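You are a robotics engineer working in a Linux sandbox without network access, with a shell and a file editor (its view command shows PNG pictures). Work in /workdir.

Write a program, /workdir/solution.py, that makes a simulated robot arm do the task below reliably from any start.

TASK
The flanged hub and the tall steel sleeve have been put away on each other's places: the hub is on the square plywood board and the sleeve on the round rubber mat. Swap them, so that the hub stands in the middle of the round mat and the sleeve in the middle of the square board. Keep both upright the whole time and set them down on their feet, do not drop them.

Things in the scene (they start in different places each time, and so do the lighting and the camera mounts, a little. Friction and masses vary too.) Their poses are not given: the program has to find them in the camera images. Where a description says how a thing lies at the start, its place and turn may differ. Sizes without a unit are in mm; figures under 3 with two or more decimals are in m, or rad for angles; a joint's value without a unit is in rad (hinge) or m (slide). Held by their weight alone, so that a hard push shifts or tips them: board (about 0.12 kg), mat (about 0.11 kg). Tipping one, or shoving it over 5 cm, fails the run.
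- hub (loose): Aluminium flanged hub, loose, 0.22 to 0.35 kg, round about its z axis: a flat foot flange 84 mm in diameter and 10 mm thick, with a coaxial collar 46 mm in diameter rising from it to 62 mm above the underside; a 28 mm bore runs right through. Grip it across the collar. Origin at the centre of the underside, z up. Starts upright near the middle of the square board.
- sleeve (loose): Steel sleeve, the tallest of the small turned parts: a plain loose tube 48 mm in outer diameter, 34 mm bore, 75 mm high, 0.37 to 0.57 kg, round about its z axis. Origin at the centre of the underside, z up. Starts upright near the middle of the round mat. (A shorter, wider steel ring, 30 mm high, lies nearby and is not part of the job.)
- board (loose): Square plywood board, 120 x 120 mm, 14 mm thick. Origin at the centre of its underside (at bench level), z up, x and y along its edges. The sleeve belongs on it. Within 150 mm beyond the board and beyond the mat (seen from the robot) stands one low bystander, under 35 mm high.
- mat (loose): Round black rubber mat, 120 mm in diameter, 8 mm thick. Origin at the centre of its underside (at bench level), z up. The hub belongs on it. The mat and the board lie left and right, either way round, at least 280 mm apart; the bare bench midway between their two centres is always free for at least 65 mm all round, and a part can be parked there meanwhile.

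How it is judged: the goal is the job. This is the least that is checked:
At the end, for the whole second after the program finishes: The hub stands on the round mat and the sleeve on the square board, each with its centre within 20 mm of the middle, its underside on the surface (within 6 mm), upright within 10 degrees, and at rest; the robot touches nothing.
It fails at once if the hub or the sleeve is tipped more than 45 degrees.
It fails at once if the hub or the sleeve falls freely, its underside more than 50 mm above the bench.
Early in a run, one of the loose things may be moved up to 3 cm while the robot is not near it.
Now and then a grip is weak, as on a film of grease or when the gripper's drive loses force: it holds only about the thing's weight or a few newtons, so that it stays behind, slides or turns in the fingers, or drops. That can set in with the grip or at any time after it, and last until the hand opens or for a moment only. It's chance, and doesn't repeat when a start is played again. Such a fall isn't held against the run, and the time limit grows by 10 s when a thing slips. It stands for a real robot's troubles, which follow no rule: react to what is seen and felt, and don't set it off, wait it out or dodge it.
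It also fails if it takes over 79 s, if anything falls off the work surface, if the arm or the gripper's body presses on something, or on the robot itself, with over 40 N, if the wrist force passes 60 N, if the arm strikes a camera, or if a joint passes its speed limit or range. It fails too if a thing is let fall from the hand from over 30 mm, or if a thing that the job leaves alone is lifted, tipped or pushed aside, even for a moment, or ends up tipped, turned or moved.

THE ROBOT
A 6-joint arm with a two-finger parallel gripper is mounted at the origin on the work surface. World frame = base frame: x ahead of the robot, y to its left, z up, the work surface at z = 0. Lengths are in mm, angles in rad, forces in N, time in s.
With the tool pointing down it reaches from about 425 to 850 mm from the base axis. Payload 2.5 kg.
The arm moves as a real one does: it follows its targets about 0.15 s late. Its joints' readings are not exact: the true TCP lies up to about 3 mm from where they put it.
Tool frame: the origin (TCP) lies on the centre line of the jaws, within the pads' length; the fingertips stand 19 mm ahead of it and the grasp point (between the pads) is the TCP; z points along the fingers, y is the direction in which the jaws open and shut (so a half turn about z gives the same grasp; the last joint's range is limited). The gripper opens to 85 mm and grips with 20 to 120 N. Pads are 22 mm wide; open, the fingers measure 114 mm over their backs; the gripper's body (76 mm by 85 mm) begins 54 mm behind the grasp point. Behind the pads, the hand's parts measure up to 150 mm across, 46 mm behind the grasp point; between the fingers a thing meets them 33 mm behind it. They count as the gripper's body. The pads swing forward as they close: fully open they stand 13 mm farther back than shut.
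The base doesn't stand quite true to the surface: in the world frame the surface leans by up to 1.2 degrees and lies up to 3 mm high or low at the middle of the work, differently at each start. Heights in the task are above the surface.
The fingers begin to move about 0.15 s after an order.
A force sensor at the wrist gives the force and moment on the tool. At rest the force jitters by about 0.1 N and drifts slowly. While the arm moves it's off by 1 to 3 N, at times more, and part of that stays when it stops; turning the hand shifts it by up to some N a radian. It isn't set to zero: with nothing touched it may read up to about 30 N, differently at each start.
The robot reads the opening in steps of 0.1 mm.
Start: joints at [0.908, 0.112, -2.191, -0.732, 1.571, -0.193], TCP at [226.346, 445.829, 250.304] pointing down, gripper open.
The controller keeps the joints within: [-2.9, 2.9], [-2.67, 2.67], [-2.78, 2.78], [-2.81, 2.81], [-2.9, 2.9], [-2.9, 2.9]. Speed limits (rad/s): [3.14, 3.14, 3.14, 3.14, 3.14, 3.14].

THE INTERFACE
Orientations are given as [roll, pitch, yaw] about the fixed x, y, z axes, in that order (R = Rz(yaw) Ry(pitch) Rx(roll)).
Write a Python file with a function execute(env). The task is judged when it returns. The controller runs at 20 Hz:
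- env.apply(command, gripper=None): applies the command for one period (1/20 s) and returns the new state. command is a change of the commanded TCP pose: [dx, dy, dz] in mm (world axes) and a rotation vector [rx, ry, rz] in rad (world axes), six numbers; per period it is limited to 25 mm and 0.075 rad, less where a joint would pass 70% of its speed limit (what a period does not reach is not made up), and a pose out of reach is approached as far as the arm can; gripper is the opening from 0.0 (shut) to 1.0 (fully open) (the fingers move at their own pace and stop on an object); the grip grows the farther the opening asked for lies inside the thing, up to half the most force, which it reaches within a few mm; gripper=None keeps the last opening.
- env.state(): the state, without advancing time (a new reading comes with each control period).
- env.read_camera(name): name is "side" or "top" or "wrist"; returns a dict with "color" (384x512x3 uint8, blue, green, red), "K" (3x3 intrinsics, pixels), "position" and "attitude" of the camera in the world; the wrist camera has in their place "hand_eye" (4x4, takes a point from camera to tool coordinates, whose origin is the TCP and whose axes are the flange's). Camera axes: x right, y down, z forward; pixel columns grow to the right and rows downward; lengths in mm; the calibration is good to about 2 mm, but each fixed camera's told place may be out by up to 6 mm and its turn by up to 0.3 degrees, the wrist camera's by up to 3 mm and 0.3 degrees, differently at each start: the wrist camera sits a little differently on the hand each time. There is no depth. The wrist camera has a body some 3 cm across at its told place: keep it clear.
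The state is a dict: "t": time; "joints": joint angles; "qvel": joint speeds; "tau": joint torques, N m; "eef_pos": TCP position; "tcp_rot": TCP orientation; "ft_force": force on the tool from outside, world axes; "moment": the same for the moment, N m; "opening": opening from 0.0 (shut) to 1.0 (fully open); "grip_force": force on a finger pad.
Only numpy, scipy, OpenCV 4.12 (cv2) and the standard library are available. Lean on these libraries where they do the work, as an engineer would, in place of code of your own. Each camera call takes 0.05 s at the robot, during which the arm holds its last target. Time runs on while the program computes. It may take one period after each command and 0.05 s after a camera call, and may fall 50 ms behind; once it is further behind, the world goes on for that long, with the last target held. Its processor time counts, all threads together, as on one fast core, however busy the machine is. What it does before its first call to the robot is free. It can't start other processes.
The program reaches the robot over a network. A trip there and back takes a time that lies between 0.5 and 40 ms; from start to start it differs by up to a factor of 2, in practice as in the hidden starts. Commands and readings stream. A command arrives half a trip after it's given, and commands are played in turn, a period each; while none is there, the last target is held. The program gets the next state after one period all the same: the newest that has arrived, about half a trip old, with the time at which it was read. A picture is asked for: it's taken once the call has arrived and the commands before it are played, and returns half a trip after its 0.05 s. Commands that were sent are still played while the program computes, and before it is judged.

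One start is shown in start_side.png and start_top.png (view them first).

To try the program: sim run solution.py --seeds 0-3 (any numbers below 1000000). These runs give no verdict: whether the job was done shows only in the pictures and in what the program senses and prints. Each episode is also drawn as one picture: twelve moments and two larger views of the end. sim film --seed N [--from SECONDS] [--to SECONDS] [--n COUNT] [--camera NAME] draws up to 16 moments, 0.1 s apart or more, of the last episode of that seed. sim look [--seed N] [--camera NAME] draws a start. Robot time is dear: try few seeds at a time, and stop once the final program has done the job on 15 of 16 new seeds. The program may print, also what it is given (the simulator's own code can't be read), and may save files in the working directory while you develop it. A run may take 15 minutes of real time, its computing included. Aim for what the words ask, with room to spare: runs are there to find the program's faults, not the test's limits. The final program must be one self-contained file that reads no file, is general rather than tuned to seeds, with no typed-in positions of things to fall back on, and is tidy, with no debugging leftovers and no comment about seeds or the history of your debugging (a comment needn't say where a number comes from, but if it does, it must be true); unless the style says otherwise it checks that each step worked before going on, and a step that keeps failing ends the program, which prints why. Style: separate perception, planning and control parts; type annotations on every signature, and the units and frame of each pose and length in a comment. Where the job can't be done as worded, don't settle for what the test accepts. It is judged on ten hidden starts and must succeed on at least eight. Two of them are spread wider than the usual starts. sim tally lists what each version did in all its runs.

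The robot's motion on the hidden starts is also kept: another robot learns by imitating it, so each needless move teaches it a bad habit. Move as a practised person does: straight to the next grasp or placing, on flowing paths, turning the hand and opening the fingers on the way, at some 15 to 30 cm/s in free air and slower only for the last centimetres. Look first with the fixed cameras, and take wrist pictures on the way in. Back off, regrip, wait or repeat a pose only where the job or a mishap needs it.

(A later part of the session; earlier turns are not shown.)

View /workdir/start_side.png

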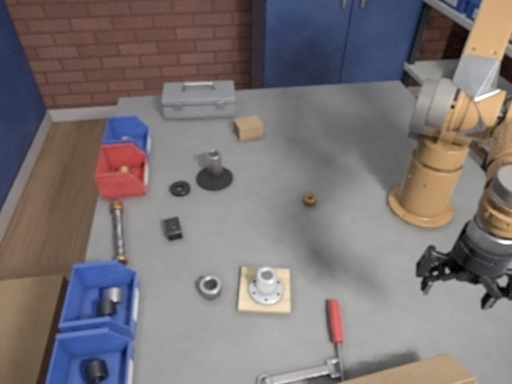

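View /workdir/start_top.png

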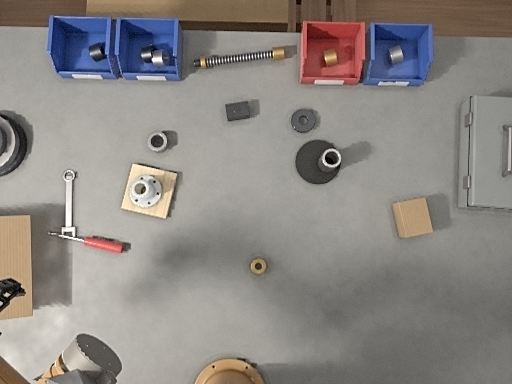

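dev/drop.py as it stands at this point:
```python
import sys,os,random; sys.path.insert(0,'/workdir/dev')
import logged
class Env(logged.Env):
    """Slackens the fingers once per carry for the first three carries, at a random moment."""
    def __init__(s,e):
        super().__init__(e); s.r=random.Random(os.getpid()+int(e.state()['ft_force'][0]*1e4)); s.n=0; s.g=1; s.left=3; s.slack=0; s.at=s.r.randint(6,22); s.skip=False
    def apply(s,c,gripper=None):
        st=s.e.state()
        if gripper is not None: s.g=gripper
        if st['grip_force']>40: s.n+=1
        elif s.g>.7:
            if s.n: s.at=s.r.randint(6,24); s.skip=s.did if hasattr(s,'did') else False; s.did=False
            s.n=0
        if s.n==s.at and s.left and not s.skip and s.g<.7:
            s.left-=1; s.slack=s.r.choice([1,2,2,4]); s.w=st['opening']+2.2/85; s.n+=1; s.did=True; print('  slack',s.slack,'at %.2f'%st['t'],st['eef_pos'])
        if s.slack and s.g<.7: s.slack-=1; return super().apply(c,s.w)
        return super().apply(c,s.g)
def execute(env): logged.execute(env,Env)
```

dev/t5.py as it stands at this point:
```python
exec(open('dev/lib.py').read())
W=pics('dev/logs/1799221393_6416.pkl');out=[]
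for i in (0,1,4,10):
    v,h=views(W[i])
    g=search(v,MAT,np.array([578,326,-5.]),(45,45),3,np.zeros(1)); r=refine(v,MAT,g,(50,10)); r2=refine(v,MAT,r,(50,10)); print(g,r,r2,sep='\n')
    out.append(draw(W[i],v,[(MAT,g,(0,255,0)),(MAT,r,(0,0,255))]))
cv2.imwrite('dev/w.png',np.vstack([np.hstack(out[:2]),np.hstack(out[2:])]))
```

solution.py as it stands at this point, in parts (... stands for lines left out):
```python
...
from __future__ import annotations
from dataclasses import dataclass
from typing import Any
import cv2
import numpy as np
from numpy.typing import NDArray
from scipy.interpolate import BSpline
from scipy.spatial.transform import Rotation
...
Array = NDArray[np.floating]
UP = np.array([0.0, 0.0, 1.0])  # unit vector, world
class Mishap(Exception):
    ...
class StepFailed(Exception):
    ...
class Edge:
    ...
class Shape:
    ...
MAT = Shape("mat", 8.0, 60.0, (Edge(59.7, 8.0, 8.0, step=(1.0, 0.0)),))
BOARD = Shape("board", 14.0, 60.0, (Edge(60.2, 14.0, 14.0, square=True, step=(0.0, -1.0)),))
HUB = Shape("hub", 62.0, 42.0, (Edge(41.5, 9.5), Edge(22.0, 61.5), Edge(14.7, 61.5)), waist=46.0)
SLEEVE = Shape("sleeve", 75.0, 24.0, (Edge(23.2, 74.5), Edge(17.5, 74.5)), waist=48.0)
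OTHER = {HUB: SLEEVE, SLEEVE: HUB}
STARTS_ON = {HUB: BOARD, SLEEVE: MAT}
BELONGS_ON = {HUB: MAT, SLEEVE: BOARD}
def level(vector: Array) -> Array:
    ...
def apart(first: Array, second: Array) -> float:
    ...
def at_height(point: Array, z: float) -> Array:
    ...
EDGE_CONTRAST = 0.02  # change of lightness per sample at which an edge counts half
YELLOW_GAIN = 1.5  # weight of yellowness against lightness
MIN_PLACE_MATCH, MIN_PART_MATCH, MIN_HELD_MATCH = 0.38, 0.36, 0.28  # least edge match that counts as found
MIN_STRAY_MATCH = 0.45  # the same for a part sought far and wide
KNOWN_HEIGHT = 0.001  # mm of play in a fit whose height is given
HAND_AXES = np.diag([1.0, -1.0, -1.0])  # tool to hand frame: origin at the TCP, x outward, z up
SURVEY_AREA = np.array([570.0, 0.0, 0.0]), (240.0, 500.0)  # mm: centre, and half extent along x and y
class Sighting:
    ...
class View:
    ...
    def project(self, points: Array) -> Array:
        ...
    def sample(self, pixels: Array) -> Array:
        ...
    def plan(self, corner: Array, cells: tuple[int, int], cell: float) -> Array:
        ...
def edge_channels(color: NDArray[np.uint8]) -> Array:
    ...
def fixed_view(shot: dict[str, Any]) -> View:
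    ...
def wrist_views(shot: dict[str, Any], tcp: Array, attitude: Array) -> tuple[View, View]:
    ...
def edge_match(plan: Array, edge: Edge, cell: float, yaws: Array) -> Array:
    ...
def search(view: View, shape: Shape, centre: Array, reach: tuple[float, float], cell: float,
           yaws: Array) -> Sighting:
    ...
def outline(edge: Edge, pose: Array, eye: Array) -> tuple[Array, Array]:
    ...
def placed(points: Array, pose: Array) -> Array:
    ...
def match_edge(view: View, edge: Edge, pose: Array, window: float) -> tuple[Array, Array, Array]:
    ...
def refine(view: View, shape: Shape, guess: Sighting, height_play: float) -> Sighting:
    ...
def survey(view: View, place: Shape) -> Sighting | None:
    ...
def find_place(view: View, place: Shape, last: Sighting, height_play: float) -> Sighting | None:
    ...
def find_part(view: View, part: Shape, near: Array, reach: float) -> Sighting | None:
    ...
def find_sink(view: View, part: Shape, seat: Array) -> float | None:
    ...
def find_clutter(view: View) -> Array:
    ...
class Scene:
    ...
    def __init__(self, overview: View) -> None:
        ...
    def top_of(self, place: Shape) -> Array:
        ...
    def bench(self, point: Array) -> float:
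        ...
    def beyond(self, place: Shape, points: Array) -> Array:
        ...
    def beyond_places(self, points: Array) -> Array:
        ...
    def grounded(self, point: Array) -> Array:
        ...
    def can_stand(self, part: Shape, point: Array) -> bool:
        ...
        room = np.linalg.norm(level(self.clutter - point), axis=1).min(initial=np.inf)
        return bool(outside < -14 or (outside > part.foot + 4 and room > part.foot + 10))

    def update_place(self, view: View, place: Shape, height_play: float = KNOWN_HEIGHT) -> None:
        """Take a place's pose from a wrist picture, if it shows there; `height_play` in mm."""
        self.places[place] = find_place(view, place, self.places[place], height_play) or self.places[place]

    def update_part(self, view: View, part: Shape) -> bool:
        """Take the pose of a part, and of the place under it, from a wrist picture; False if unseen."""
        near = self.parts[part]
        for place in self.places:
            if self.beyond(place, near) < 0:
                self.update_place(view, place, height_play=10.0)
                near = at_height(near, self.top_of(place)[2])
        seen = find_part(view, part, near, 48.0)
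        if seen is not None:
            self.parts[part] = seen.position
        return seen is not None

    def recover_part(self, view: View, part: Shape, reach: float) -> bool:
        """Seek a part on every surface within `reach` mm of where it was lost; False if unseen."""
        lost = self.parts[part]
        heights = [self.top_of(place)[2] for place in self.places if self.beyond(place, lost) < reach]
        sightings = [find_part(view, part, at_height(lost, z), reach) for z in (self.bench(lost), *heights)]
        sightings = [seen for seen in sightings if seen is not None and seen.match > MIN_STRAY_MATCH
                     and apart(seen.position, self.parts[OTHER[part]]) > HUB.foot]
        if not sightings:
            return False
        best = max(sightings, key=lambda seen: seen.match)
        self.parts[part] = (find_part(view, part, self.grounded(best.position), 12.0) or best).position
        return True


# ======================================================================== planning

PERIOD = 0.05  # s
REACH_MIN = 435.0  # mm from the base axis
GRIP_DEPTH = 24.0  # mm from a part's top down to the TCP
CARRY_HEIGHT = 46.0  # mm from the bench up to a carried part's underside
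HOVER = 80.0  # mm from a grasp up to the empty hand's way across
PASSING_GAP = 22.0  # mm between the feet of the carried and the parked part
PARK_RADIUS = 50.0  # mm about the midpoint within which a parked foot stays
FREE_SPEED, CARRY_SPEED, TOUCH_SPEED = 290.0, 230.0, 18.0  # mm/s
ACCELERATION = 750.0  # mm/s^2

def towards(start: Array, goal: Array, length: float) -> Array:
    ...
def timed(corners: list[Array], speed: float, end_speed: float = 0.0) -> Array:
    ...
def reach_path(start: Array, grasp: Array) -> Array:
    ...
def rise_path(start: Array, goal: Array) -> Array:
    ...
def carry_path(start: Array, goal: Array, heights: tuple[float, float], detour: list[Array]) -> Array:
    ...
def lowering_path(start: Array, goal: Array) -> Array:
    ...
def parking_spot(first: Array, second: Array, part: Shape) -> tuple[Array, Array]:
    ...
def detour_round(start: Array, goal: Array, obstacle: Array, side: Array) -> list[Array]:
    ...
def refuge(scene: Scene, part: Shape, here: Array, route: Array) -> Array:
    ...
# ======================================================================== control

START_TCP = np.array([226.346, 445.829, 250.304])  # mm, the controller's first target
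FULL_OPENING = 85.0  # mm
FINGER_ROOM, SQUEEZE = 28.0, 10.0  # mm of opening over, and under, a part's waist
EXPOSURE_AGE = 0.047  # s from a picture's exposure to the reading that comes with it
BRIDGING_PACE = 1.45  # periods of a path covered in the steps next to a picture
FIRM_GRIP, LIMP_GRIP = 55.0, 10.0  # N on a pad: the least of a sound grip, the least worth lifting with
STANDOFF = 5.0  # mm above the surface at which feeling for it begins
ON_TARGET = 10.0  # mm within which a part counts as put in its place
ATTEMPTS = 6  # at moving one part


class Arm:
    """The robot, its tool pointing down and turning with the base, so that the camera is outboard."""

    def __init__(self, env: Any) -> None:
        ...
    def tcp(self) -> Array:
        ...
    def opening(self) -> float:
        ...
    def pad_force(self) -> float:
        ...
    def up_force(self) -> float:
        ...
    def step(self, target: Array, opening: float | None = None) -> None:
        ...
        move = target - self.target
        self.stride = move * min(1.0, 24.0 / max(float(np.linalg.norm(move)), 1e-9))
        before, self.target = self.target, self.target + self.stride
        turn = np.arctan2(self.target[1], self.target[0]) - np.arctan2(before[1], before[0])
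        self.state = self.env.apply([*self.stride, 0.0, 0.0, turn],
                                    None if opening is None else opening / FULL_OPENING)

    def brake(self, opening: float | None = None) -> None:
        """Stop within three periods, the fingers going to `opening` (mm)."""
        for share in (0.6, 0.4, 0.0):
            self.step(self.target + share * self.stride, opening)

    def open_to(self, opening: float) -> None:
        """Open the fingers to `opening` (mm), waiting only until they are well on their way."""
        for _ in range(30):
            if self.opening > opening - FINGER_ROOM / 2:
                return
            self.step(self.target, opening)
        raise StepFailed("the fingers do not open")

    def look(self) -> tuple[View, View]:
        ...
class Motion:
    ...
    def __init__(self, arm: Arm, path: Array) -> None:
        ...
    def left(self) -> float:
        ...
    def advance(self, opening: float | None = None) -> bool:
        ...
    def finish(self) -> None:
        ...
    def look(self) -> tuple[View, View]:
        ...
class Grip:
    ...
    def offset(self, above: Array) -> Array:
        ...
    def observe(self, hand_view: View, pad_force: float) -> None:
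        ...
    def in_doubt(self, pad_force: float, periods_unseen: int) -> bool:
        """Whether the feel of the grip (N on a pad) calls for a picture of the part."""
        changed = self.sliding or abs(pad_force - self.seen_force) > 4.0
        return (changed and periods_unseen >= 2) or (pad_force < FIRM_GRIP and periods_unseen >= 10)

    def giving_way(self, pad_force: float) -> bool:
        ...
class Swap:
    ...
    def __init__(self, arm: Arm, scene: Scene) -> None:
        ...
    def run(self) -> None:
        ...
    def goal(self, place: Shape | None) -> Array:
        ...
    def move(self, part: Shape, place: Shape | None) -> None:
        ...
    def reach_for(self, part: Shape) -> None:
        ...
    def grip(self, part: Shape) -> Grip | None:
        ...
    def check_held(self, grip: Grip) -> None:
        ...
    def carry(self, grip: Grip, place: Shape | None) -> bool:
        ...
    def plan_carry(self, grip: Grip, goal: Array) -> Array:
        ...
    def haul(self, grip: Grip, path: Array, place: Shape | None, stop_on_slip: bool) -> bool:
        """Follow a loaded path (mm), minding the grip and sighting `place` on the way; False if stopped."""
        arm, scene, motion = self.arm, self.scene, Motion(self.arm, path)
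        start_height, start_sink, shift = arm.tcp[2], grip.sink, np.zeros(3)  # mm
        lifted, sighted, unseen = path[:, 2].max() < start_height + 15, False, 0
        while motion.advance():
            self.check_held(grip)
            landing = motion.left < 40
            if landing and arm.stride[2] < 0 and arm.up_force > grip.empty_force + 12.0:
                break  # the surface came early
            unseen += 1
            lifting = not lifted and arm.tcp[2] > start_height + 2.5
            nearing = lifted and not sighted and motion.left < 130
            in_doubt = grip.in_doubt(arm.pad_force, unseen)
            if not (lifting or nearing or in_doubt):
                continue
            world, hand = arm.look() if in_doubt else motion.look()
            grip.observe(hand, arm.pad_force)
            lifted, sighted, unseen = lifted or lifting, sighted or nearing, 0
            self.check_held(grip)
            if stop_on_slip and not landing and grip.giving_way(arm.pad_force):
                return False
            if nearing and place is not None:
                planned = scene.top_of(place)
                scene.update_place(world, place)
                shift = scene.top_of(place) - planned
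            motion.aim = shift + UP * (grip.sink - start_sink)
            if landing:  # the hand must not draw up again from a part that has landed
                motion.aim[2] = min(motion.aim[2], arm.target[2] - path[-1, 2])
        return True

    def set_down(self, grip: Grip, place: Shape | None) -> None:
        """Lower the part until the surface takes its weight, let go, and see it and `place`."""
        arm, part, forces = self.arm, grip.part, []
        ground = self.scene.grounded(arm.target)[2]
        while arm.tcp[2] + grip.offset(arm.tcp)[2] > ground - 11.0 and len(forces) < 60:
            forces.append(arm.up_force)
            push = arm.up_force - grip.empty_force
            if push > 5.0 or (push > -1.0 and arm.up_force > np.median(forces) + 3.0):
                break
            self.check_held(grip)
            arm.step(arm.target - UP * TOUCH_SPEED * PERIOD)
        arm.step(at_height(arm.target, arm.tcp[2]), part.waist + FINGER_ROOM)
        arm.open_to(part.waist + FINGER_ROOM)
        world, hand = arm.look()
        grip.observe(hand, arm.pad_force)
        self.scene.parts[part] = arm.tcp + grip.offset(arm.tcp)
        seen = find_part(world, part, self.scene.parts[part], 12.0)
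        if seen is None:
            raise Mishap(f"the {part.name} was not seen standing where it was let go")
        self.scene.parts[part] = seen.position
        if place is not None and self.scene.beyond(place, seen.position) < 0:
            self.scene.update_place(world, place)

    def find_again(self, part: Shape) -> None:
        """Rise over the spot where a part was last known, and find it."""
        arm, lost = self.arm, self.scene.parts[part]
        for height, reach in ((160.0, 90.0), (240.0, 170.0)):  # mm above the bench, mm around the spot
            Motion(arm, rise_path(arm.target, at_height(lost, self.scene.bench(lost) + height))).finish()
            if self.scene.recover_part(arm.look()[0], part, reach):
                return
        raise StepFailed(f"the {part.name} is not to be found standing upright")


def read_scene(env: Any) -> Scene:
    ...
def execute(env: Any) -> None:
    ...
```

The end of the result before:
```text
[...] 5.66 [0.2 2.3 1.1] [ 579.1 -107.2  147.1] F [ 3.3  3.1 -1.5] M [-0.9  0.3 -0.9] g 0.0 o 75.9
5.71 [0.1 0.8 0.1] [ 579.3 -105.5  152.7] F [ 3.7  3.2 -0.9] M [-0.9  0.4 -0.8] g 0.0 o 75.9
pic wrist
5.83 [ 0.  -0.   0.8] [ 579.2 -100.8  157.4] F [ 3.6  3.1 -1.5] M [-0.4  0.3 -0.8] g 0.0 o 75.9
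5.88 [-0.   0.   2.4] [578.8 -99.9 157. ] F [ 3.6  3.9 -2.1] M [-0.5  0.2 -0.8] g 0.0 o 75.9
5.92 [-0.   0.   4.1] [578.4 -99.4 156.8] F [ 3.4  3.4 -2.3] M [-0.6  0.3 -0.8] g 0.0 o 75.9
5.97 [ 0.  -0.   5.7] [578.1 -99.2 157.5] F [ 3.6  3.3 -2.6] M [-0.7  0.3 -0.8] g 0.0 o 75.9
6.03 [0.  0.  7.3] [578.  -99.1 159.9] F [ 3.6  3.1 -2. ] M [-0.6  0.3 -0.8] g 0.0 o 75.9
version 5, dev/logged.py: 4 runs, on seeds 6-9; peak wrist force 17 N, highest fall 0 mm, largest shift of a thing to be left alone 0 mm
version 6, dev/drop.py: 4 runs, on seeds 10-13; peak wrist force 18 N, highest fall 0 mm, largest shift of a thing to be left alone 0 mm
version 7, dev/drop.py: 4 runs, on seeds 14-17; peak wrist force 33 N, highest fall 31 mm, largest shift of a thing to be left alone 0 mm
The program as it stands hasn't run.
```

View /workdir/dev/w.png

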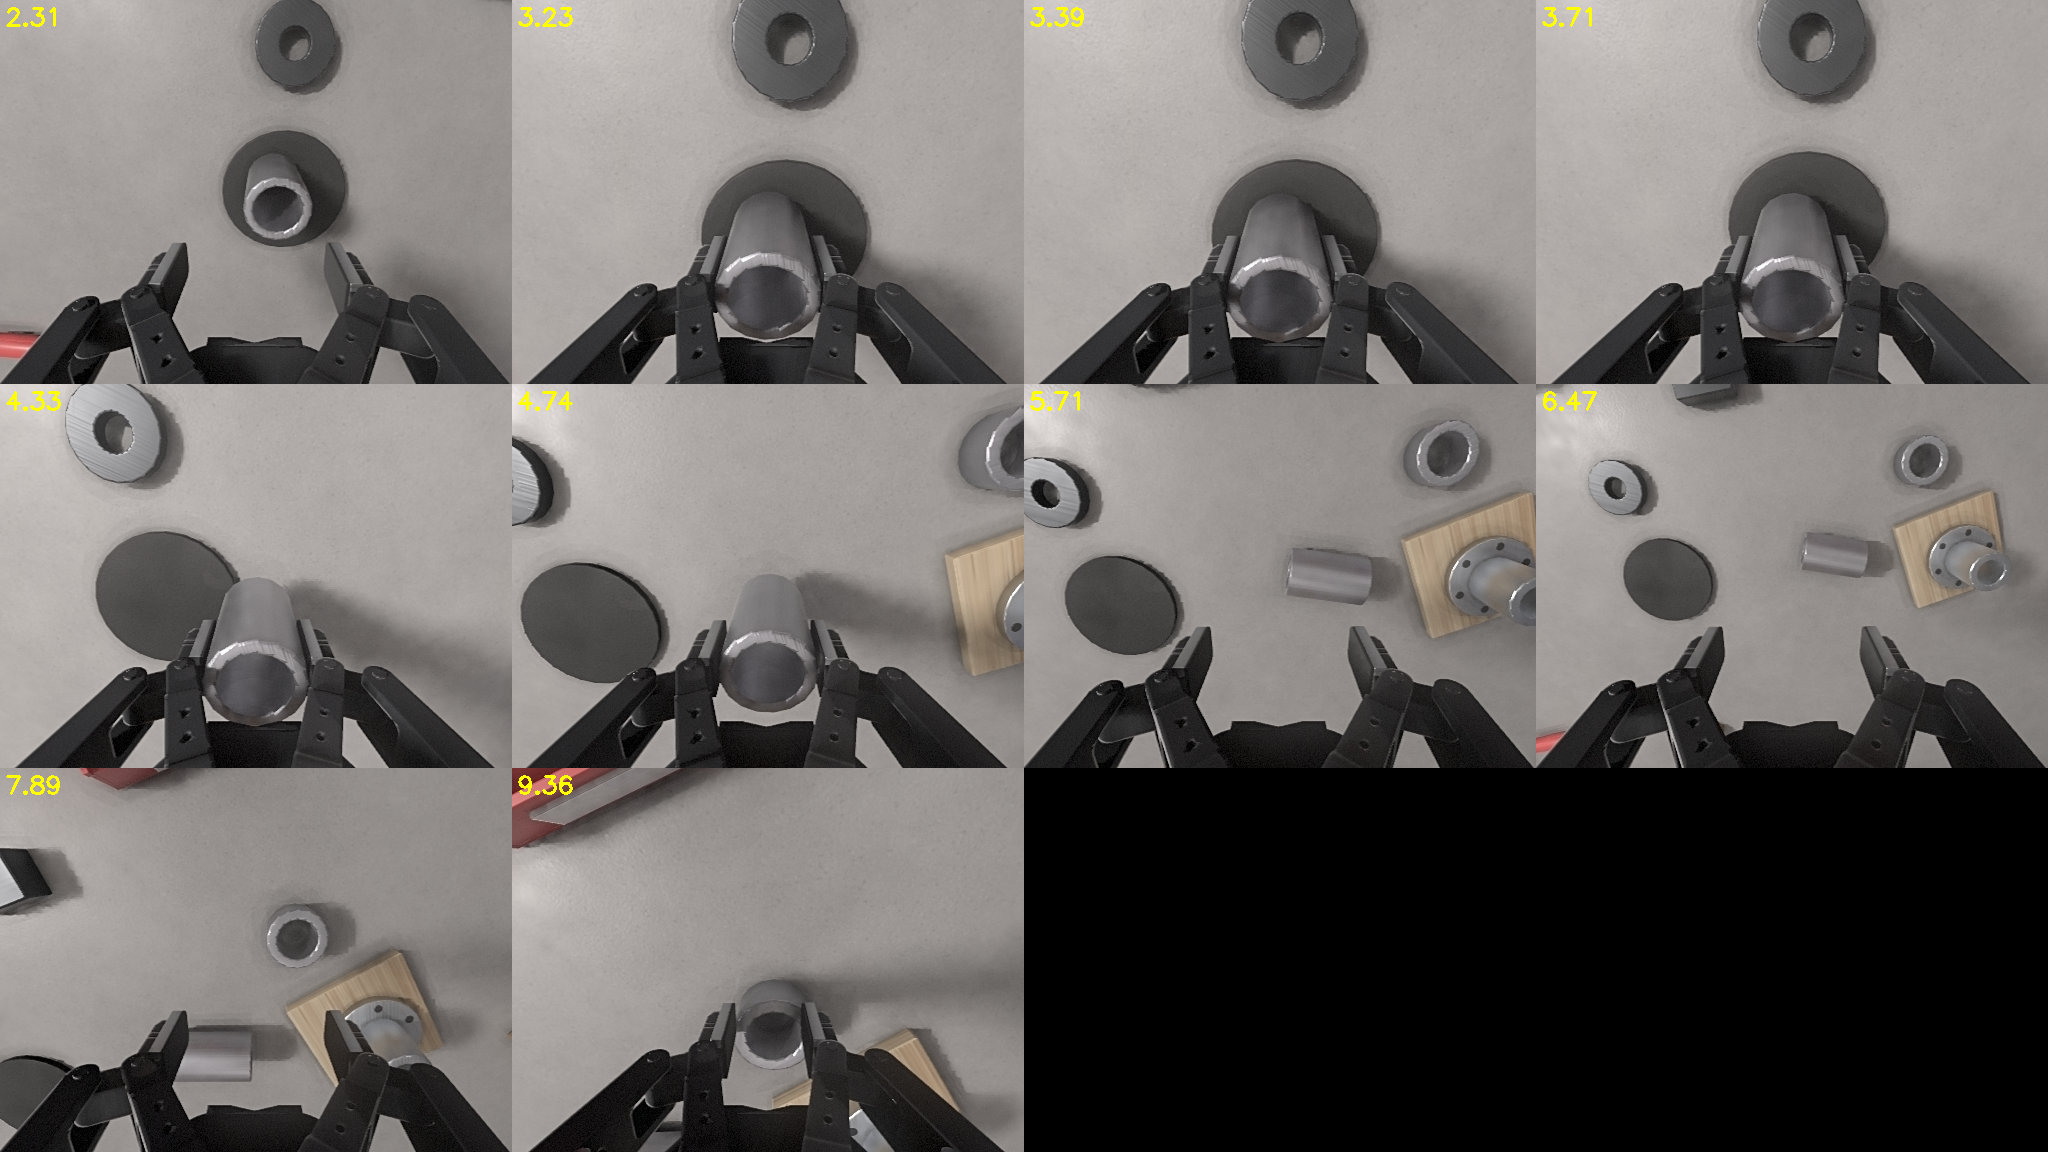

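```bash
cd /workdir; cat > dev/t8.py <<'E'
exec(open('dev/lib.py').read())
for f in sorted(glob.glob('dev/logs/2*.pkl')):
    L=pickle.load(open(f,'rb')); sc=Scene(fixed_view(L[0][1])); print(f)
    W=[e for e in L if e[0]=='wrist']
    ref={}
    line={MAT:'',BOARD:''}
    for e in W:
        v,h=views(e); p=e[3]['eef_pos']
        for pl in (MAT,BOARD):
            d=apart(p,sc.top_of(pl))
            if pl not in ref:
                if d<40 and p[2]>100: sc.update_place(v,pl,10.); ref[pl]=sc.places[pl]
            elif d<170 and e[3]['t']>6:
                r=find_place(v,pl,ref[pl],.001)
                if r and (d>60 or e[3]['grip_force']<1): line[pl]+=' [d%d z%d %s m%.2f]'%(d,p[2],np.round(r.position-ref[pl].position,1)[:2],r.match)
    if f[9:14] in('22018','21991','21997','21843'):
        for k in line: print('  ',k.name,line[k][-420:])
    for e in W:
        p=e[3]['eef_pos']
        if 145<p[2]<165 and np.abs(e[3]['eef_pos']-e[2]['eef_pos'])[:2].max()<5.5:
            v,h=views(e); o=[]
            for part in OTHER:
                r=find_part(v,part,sc.grounded(p),150)
                if r: o.append('%s d%d m%.2f dz%.1f'%(part.name,apart(r.position,p),r.match,refine(v,part,r,50.).position[2]-r.position[2]))
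            print('     t%.1f'%e[3]['t'],o)
E
python3 dev/t8.py
```

```text
dev/logs/21700_8881.pkl
dev/logs/21703_8886.pkl
dev/logs/21704_8887.pkl
dev/logs/21720_8884.pkl
dev/logs/21836_15200.pkl
dev/logs/21841_15202.pkl
dev/logs/21843_15203.pkl
   mat  [d109 z82 [-0.3 -2.8] m0.74] [d4 z42 [-0.4 -0. ] m0.53]
   board  [d120 z96 [-0.5  3.4] m0.71] [d4 z64 [-2.   0.1] m0.51]
dev/logs/21852_15201.pkl
dev/logs/21903_22228.pkl
dev/logs/21903_22231.pkl
dev/logs/21903_22234.pkl
dev/logs/21923_22233.pkl
dev/logs/21989_29504.pkl
     t5.8 ['hub d162 m0.58 dz4.4', 'sleeve d153 m0.69 dz4.9']
     t10.6 ['hub d5 m0.68 dz-0.5', 'sleeve d3 m0.69 dz-0.2']
     t13.5 ['hub d7 m0.67 dz-0.8', 'sleeve d1 m0.69 dz-0.9']
     t16.4 ['hub d8 m0.67 dz-0.6', 'sleeve d0 m0.70 dz-0.1']
     t19.3 ['hub d8 m0.67 dz-1.5', 'sleeve d0 m0.70 dz0.5']
     t22.2 ['hub d8 m0.67 dz-1.1', 'sleeve d0 m0.71 dz-0.7']
dev/logs/21991_29507.pkl
   mat  [d163 z127 [-2.2  3.5] m0.74] [d159 z50 [-5.  -0.4] m0.51] [d159 z73 [-5.5  1.5] m0.51] [d163 z90 [-3.2  3.1] m0.58] [d109 z81 [-1.2  5.6] m0.75] [d6 z44 [-1.7  0.2] m0.51]
   board  [d116 z97 [-1.8 -2.6] m0.68] [d4 z68 [-1.2  1.8] m0.51]
     t5.4 ['hub d44 m0.51 dz-12.0', 'sleeve d40 m0.85 dz-1.2']
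     t14.2 ['hub d10 m0.81 dz1.3', 'sleeve d91 m0.69 dz2.5']
     t22.7 ['hub d5 m0.47 dz-10.4', 'sleeve d4 m0.82 dz-1.1']
dev/logs/21997_29509.pkl
   mat  [d113 z85 [-1. -2.] m0.64] [d81 z85 [-0.6 -0.8] m0.49] [d35 z83 [-0.6 -0.9] m0.53] [d6 z40 [-0.9 -0.5] m0.53]
   board  [d41 z90 [-1.   0.1] m0.55] [d90 z87 [-0.4 -0.1] m0.56] [d116 z100 [-3.4  2. ] m0.69] [d3 z71 [-1.5 -0.3] m0.50]
     t14.3 ['hub d158 m0.69 dz7.3', 'sleeve d155 m0.73 dz5.7']
dev/logs/22018_29508.pkl
   mat  [d16 z72 [-0.5  2.2] m0.51] [d16 z82 [-0.8  2.5] m0.52] [d33 z83 [-0.4  1.8] m0.55] [d111 z75 [-0.9  1.7] m0.72] [d1 z38 [-0.5  2.1] m0.43]
   board  [d163 z39 [-8.1  0.8] m0.46] [d162 z62 [-5.1  9.5] m0.46] [d168 z80 [-1.9  7.5] m0.51] [d121 z94 [-6.1  6.8] m0.57] [d6 z67 [-2.5  1.2] m0.53]
     t5.1 ['hub d24 m0.85 dz-1.9', 'sleeve d145 m0.76 dz0.9']
     t25.0 ['hub d3 m0.88 dz-0.3', 'sleeve d87 m0.76 dz-17.8']
```

```bash
cd /workdir; python3 - <<'E'
s=open('solution.py').read()
def rep(a,b):
    global s
    assert s.count(a)==1,(s.count(a),a); s=s.replace(a,b)
def between(a,b,new):
    global s
    i=s.index(a);j=s.index(b,i); s=s[:i]+new+s[j:]
rep("GRIP_DEPTH = 24.0","GRIP_DEPTH = 21.0")
rep("CARRY_HEIGHT = 46.0  # mm from the bench up to a carried part's underside","CARRY_HEIGHT = 48.0  # mm from the bench up to a carried underside: over bystanders, and little to fall")
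rep("ON_TARGET = 10.0","ON_TARGET = 12.0")
between("    def recover_part","# =====",'''    def is_other_thing(self, view: View, part: Shape, seen: Sighting) -> bool:
        """Whether a rim taken for the part's is really that of the other part or of a low bystander."""
        sight = seen.position + UP * part.height - view.origin
        behind = view.origin + sight * (self.bench(seen.position) + 25.0 - view.origin[2]) / sight[2]
        outline_cells = int((np.linalg.norm(level(self.clutter - behind), axis=1) < 42.0).sum())
        return outline_cells > 130 or apart(seen.position, self.parts[OTHER[part]]) < HUB.foot

    def recover_part(self, view: View, part: Shape) -> bool:
        """Seek a part on every surface around where it was lost, near by first; False if unseen."""
        lost = self.parts[part]
        for reach in (55.0, 120.0):  # mm
            tops = [self.top_of(place)[2] for place in self.places if self.beyond(place, lost) < reach]
            sightings = [find_part(view, part, at_height(lost, z), reach) for z in (self.bench(lost), *tops)]
            sightings = [seen for seen in sightings if seen is not None and seen.match > MIN_STRAY_MATCH
                         and not self.is_other_thing(view, part, seen)]
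            if sightings:
                best = max(sightings, key=lambda seen: seen.match)
                self.parts[part] = (find_part(view, part, self.grounded(best.position), 12.0) or best).position
                return True
        return False


''')
between("    def brake","    def open_to",'''    def brake(self, opening: float | None = None) -> None:
        """Stop within three periods, going no lower, while the fingers go to `opening` (mm)."""
        glide, height = self.stride, max(self.target[2], self.tcp[2])
        for share in (0.6, 0.25, 0.0):
            self.step(at_height(self.target + share * glide, height), opening)

''')
between("        for height, reach in","        raise StepFailed(f\"the {part.name} is not to be found",'''        above = at_height(lost, self.scene.bench(lost) + 160.0)
        inward = -level(lost) / np.linalg.norm(level(lost))
        for viewpoint in (above, above + 45.0 * inward + 30.0 * UP):  # the second sees behind the fingers
            Motion(arm, rise_path(arm.target, viewpoint)).finish()
            if self.scene.recover_part(arm.look()[0], part):
                return
''')
rep('''        changed = self.sliding or abs(pad_force - self.seen_force) > 4.0
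''','''        weak = min(pad_force, self.seen_force) < FIRM_GRIP
        changed = self.sliding or self.seen_force - pad_force > 4.0 or (weak and pad_force - self.seen_force > 4.0)
''')
rep('''            landing = motion.left < 40
''','''            if stop_on_slip and arm.pad_force < NO_GRIP:
                return False
            landing = motion.left < 40
''')
rep("FIRM_GRIP, LIMP_GRIP = 55.0, 10.0  # N on a pad: the least of a sound grip, the least worth lifting with",
    "FIRM_GRIP, LIMP_GRIP, NO_GRIP = 55.0, 10.0, 3.0  # N on a pad: sound, too little to lift with, next to nothing")
between("            if nearing and place is not None:","            motion.aim = shift",'''            if nearing and place is not None:
                shift = scene.follow_place(world, place)
''')
rep("    def update_part(",'''    def follow_place(self, view: View, place: Shape) -> Array:
        """Adopt, and return, a place's shift (mm), if it is clear even in a slanting picture on the move."""
        last = self.places[place]
        seen = find_place(view, place, last, KNOWN_HEIGHT)
        if seen is not None and apart(seen.position, last.position) > 10.0:
            self.places[place] = seen
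        return self.places[place].position - last.position

    def update_part(''')
rep('''        ground = self.scene.grounded(arm.target)[2]
        while arm.tcp[2] + grip.offset(arm.tcp)[2] > ground - 11.0 and len(forces) < 60:
''','''        floor = self.scene.grounded(arm.target)[2] - grip.seat[2] - 11.0  # mm, the lowest the TCP may go
        # A weak grip may hide the touch: the part is then pushed back up between the pads.
        while arm.target[2] > floor + (grip.sink if arm.pad_force < FIRM_GRIP else 0.0):
''')
open('solution.py','w').write(s)
E
cat > dev/t9.py <<'E'
exec(open('dev/lib.py').read())
for f in ('21989_29504','21991_29507','21997_29509','22018_29508'):
    L=pickle.load(open(f'dev/logs/{f}.pkl','rb')); sc=Scene(fixed_view(L[0][1]))
    for e in [e for e in L if e[0]=='wrist']:
        p=e[3]['eef_pos']
        if 145<p[2]<245 and np.abs(e[3]['eef_pos']-e[2]['eef_pos'])[:2].max()<5.5:
            v,h=views(e); o=[]
            for part in OTHER:
              for reach in (55,170):
                r=find_part(v,part,sc.grounded(p),reach)
                if r:
                    sight=r.position+UP*part.height-v.origin; b=v.origin+sight*(25-v.origin[2])/sight[2]
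                    o.append('%s d%d m%.2f n%d'%(part.name,apart(r.position,p),r.match,(np.linalg.norm(level(sc.clutter-b),axis=1)<42).sum()))
            print(f,'t%.1f'%e[3]['t'],o)
E
python3 dev/t9.py;  sim run dev/drop.py --seeds 14,18,19,20
```

```text
21989_29504 t5.8 ['hub d161 m0.57 n336', 'sleeve d152 m0.71 n323']
21989_29504 t6.5 ['hub d166 m0.61 n331', 'sleeve d160 m0.68 n333']
21989_29504 t10.6 ['hub d5 m0.68 n327', 'hub d5 m0.68 n327', 'sleeve d4 m0.70 n319', 'sleeve d4 m0.70 n319']
21989_29504 t13.5 ['hub d7 m0.67 n326', 'hub d7 m0.67 n326', 'sleeve d1 m0.69 n320', 'sleeve d1 m0.69 n320']
21989_29504 t16.4 ['hub d7 m0.67 n326', 'hub d7 m0.67 n326', 'sleeve d0 m0.70 n318', 'sleeve d0 m0.70 n318']
21989_29504 t19.3 ['hub d7 m0.67 n326', 'hub d7 m0.67 n326', 'sleeve d0 m0.70 n318', 'sleeve d0 m0.70 n318']
21989_29504 t22.2 ['hub d7 m0.67 n326', 'hub d7 m0.67 n326', 'sleeve d0 m0.70 n318', 'sleeve d0 m0.70 n318']
21991_29507 t5.4 ['hub d43 m0.51 n0', 'hub d43 m0.51 n0', 'sleeve d39 m0.84 n0', 'sleeve d39 m0.84 n0']
21991_29507 t14.2 ['hub d10 m0.81 n0', 'hub d10 m0.81 n0', 'sleeve d6 m0.59 n0', 'sleeve d91 m0.69 n0']
21991_29507 t22.7 ['hub d5 m0.47 n0', 'hub d5 m0.47 n0', 'sleeve d4 m0.82 n0', 'sleeve d4 m0.82 n0']
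21997_29509 t14.3 ['hub d8 m0.47 n0', 'hub d159 m0.69 n302', 'sleeve d1 m0.66 n0', 'sleeve d155 m0.73 n290']
22018_29508 t5.1 ['hub d23 m0.82 n0', 'hub d23 m0.82 n0', 'sleeve d21 m0.62 n0', 'sleeve d144 m0.75 n405']
22018_29508 t25.0 ['hub d2 m0.85 n0', 'hub d2 m0.85 n0', 'sleeve d9 m0.64 n0', 'sleeve d78 m0.75 n275']
seed 14: ran (19.89 s, 0.12 s of it while the program computed)
  peaks (forces smoothed over 0.04 s; joint_speed as a share of its limit): {'wrist_N': 19.69, 'joint_speed': 0.21}
  printed:
      slack 1 at 3.89 [573.6  78.5  95.8]
      sleeve seat [ -3.2  -0.8 -55.6] 3.7:0.0/62 4.3:9.0/63 4.5:9.0/63 4.8:9.0/63 6.5:7.5/0 | down 0.87s dz 1.3 sink 7.5 off 1.6
      hub seat [ -3.1  -0.8 -42.3] 9.3:0.5/62 10.7:0.0/62 12.3:0.5/0 | down 0.87s dz -0.6 sink 0.5 off 2.6
      slack 1 at 15.93 [ 551.7 -239.   101.5]
      sleeve seat [ -1.9  -1.3 -55.3] 15.1:0.0/62 15.7:0.0/62 16.3:8.5/62 16.5:8.5/62 17.9:9.5/0 | down 0.82s dz 0.4 sink 9.5 off 1.1
    Done: the hub stands on the mat and the sleeve on the board.
      [] {'part:hub': (0.52, 0), 'part:sleeve': (0.65, 0), 'place:mat': (0.45, 0), 'place:board': (0.48, 0)}
    /workdir/dev/logs/22153_6645.pkl
seed 18: ran (31.27 s, 0.23 s of it while the program computed)
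  peaks (forces smoothed over 0.04 s; joint_speed as a share of its limit): {'wrist_N': 16.43, 'joint_speed': 0.29}
  printed:
      slack 1 at 3.12 [468.8 205.   70. ]
    4.4 s: the sleeve slid out of the fingers
      sleeve seat [ -2.7  -0.6 -54.9] 3.2:0.0/61 3.6:42.0/0 6.3:0.0/62 7.0:0.0/62 8.6:0.5/0 | down 0.81s dz 0.0 sink 0.5 off 1.3
      slack 4 at 11.51 [ 567.5 -227.1   87. ]
    12.8 s: the hub slid out of the fingers
      hub seat [ -8.    2.4 -43.5] 11.4:-0.5/61 11.9:32.5/60 14.9:0.0/54 15.5:0.0/54 16.1:-2.5/54 16.4:-2.5/54 16.9:-2.5/54 17.9:-2.5/0 | down 0.82s dz 0.1 sink -2.5 off 13.6
    17.9 s: the hub stood off its mark
      slack 4 at 19.34 [488.4 188.4  88.6]
    20.7 s: the hub slid out of the fingers
      hub seat [ -4.1  -0.3 -42.3] 19.0:-0.5/62 19.1:-0.5/62 19.8:44.0/1 22.8:-0.5/62 22.9:-0.5/62 24.2:0.5/0 | down 0.81s dz -0.6 sink 0.5 off 2.9
      sleeve seat [ -3.3  -0.6 -55.4] 27.1:0.0/64 27.8:0.0/64 29.3:1.0/0 | down 0.82s dz -0.1 sink 1.0 off 4.4
    Done: the hub stands on the mat and the sleeve on the board.
      [] {'part:hub': (0.4, 0), 'part:sleeve': (0.67, 0), 'place:mat': (0.47, 2), 'place:board': (0.52, 0)}
    /workdir/dev/logs/22181_6652.pkl
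seed 19: ran (7.25 s, 0.12 s of it while the program computed)
  peaks (forces smoothed over 0.04 s; joint_speed as a share of its limit): {'wrist_N': 6.89, 'joint_speed': 0.22}
  printed:
      slack 2 at 3.88 [586.4 163.3 100.5]
    Stopped: the sleeve is not to be found standing upright.
      ['3.4:-0.5/62', '4.0:-1.0/62', '4.3:-1.0/0'] {'part:hub': (0.84, 0), 'part:sleeve': (0.5, 5), 'place:mat': (0.66, 0)}
    /workdir/dev/logs/22139_6647.pkl
seed 20: ran (27.77 s, 0.12 s of it while the program computed)
  peaks (forces smoothed over 0.04 s; joint_speed as a share of its limit): {'wrist_N': 26.77, 'joint_speed': 0.29}
  printed:
      slack 1 at 3.64 [462.3  87.   94.8]
      sleeve seat [ -3.4  -0.1 -55.1] 3.4:-0.5/62 4.1:17.5/66 4.2:17.5/66 4.4:17.5/66 4.5:17.5/66 5.9:18.0/0 | down 0.77s dz 1.6 sink 18.0 off 37.0
    5.9 s: the sleeve slipped
      sleeve seat [ -0.5  -0.7 -54.5] 7.1:0.0/62 7.7:0.5/62 9.2:0.5/0 | down 0.77s dz 1.2 sink 0.5 off 1.2
      slack 1 at 12.43 [ 491.5 -314.9   90.1]
      hub seat [ -3.4  -0.4 -42.2] 12.1:0.0/66 12.8:17.0/64 13.0:17.5/64 14.1:18.5/0 | down 0.77s dz 0.4 sink 18.5 off 116.9
    14.1 s: the hub slipped
      hub seat [ -0.4  -0.7 -41.4] 15.2:-0.5/65 16.6:-0.5/65 18.1:1.0/0 | down 0.82s dz -0.6 sink 1.0 off 3.0
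      slack 1 at 21.07 [ 445.8 -148.5   90. ]
      sleeve seat [ -2.2  -0.4 -55.2] 21.0:0.0/64 21.5:14.0/66 21.6:14.0/66 22.7:15.0/0 | down 0.72s dz 1.1 sink 15.0 off 64.9
    22.7 s: the sleeve slipped
      sleeve seat [ -0.1  -0.5 -54.3] 23.8:-0.5/64 24.2:0.0/64 25.8:1.0/0 | down 0.82s dz 0.6 sink 1.0 off 3.1
    Done: the hub stands on the mat and the sleeve on the board.
      [] {'part:hub': (0.46, 0), 'part:sleeve': (0.57, 0), 'place:mat': (0.49, 0), 'place:board': (0.5, 0)}
    /workdir/dev/logs/22177_6649.pkl
seed 14 drawn, picture: /workdir/pics/film_37_14.png
seed 18 drawn, picture: /workdir/pics/film_37_18.png
seed 19 drawn, picture: /workdir/pics/film_37_19.png
seed 20 drawn, picture: /workdir/pics/film_37_20.png
4 run
```

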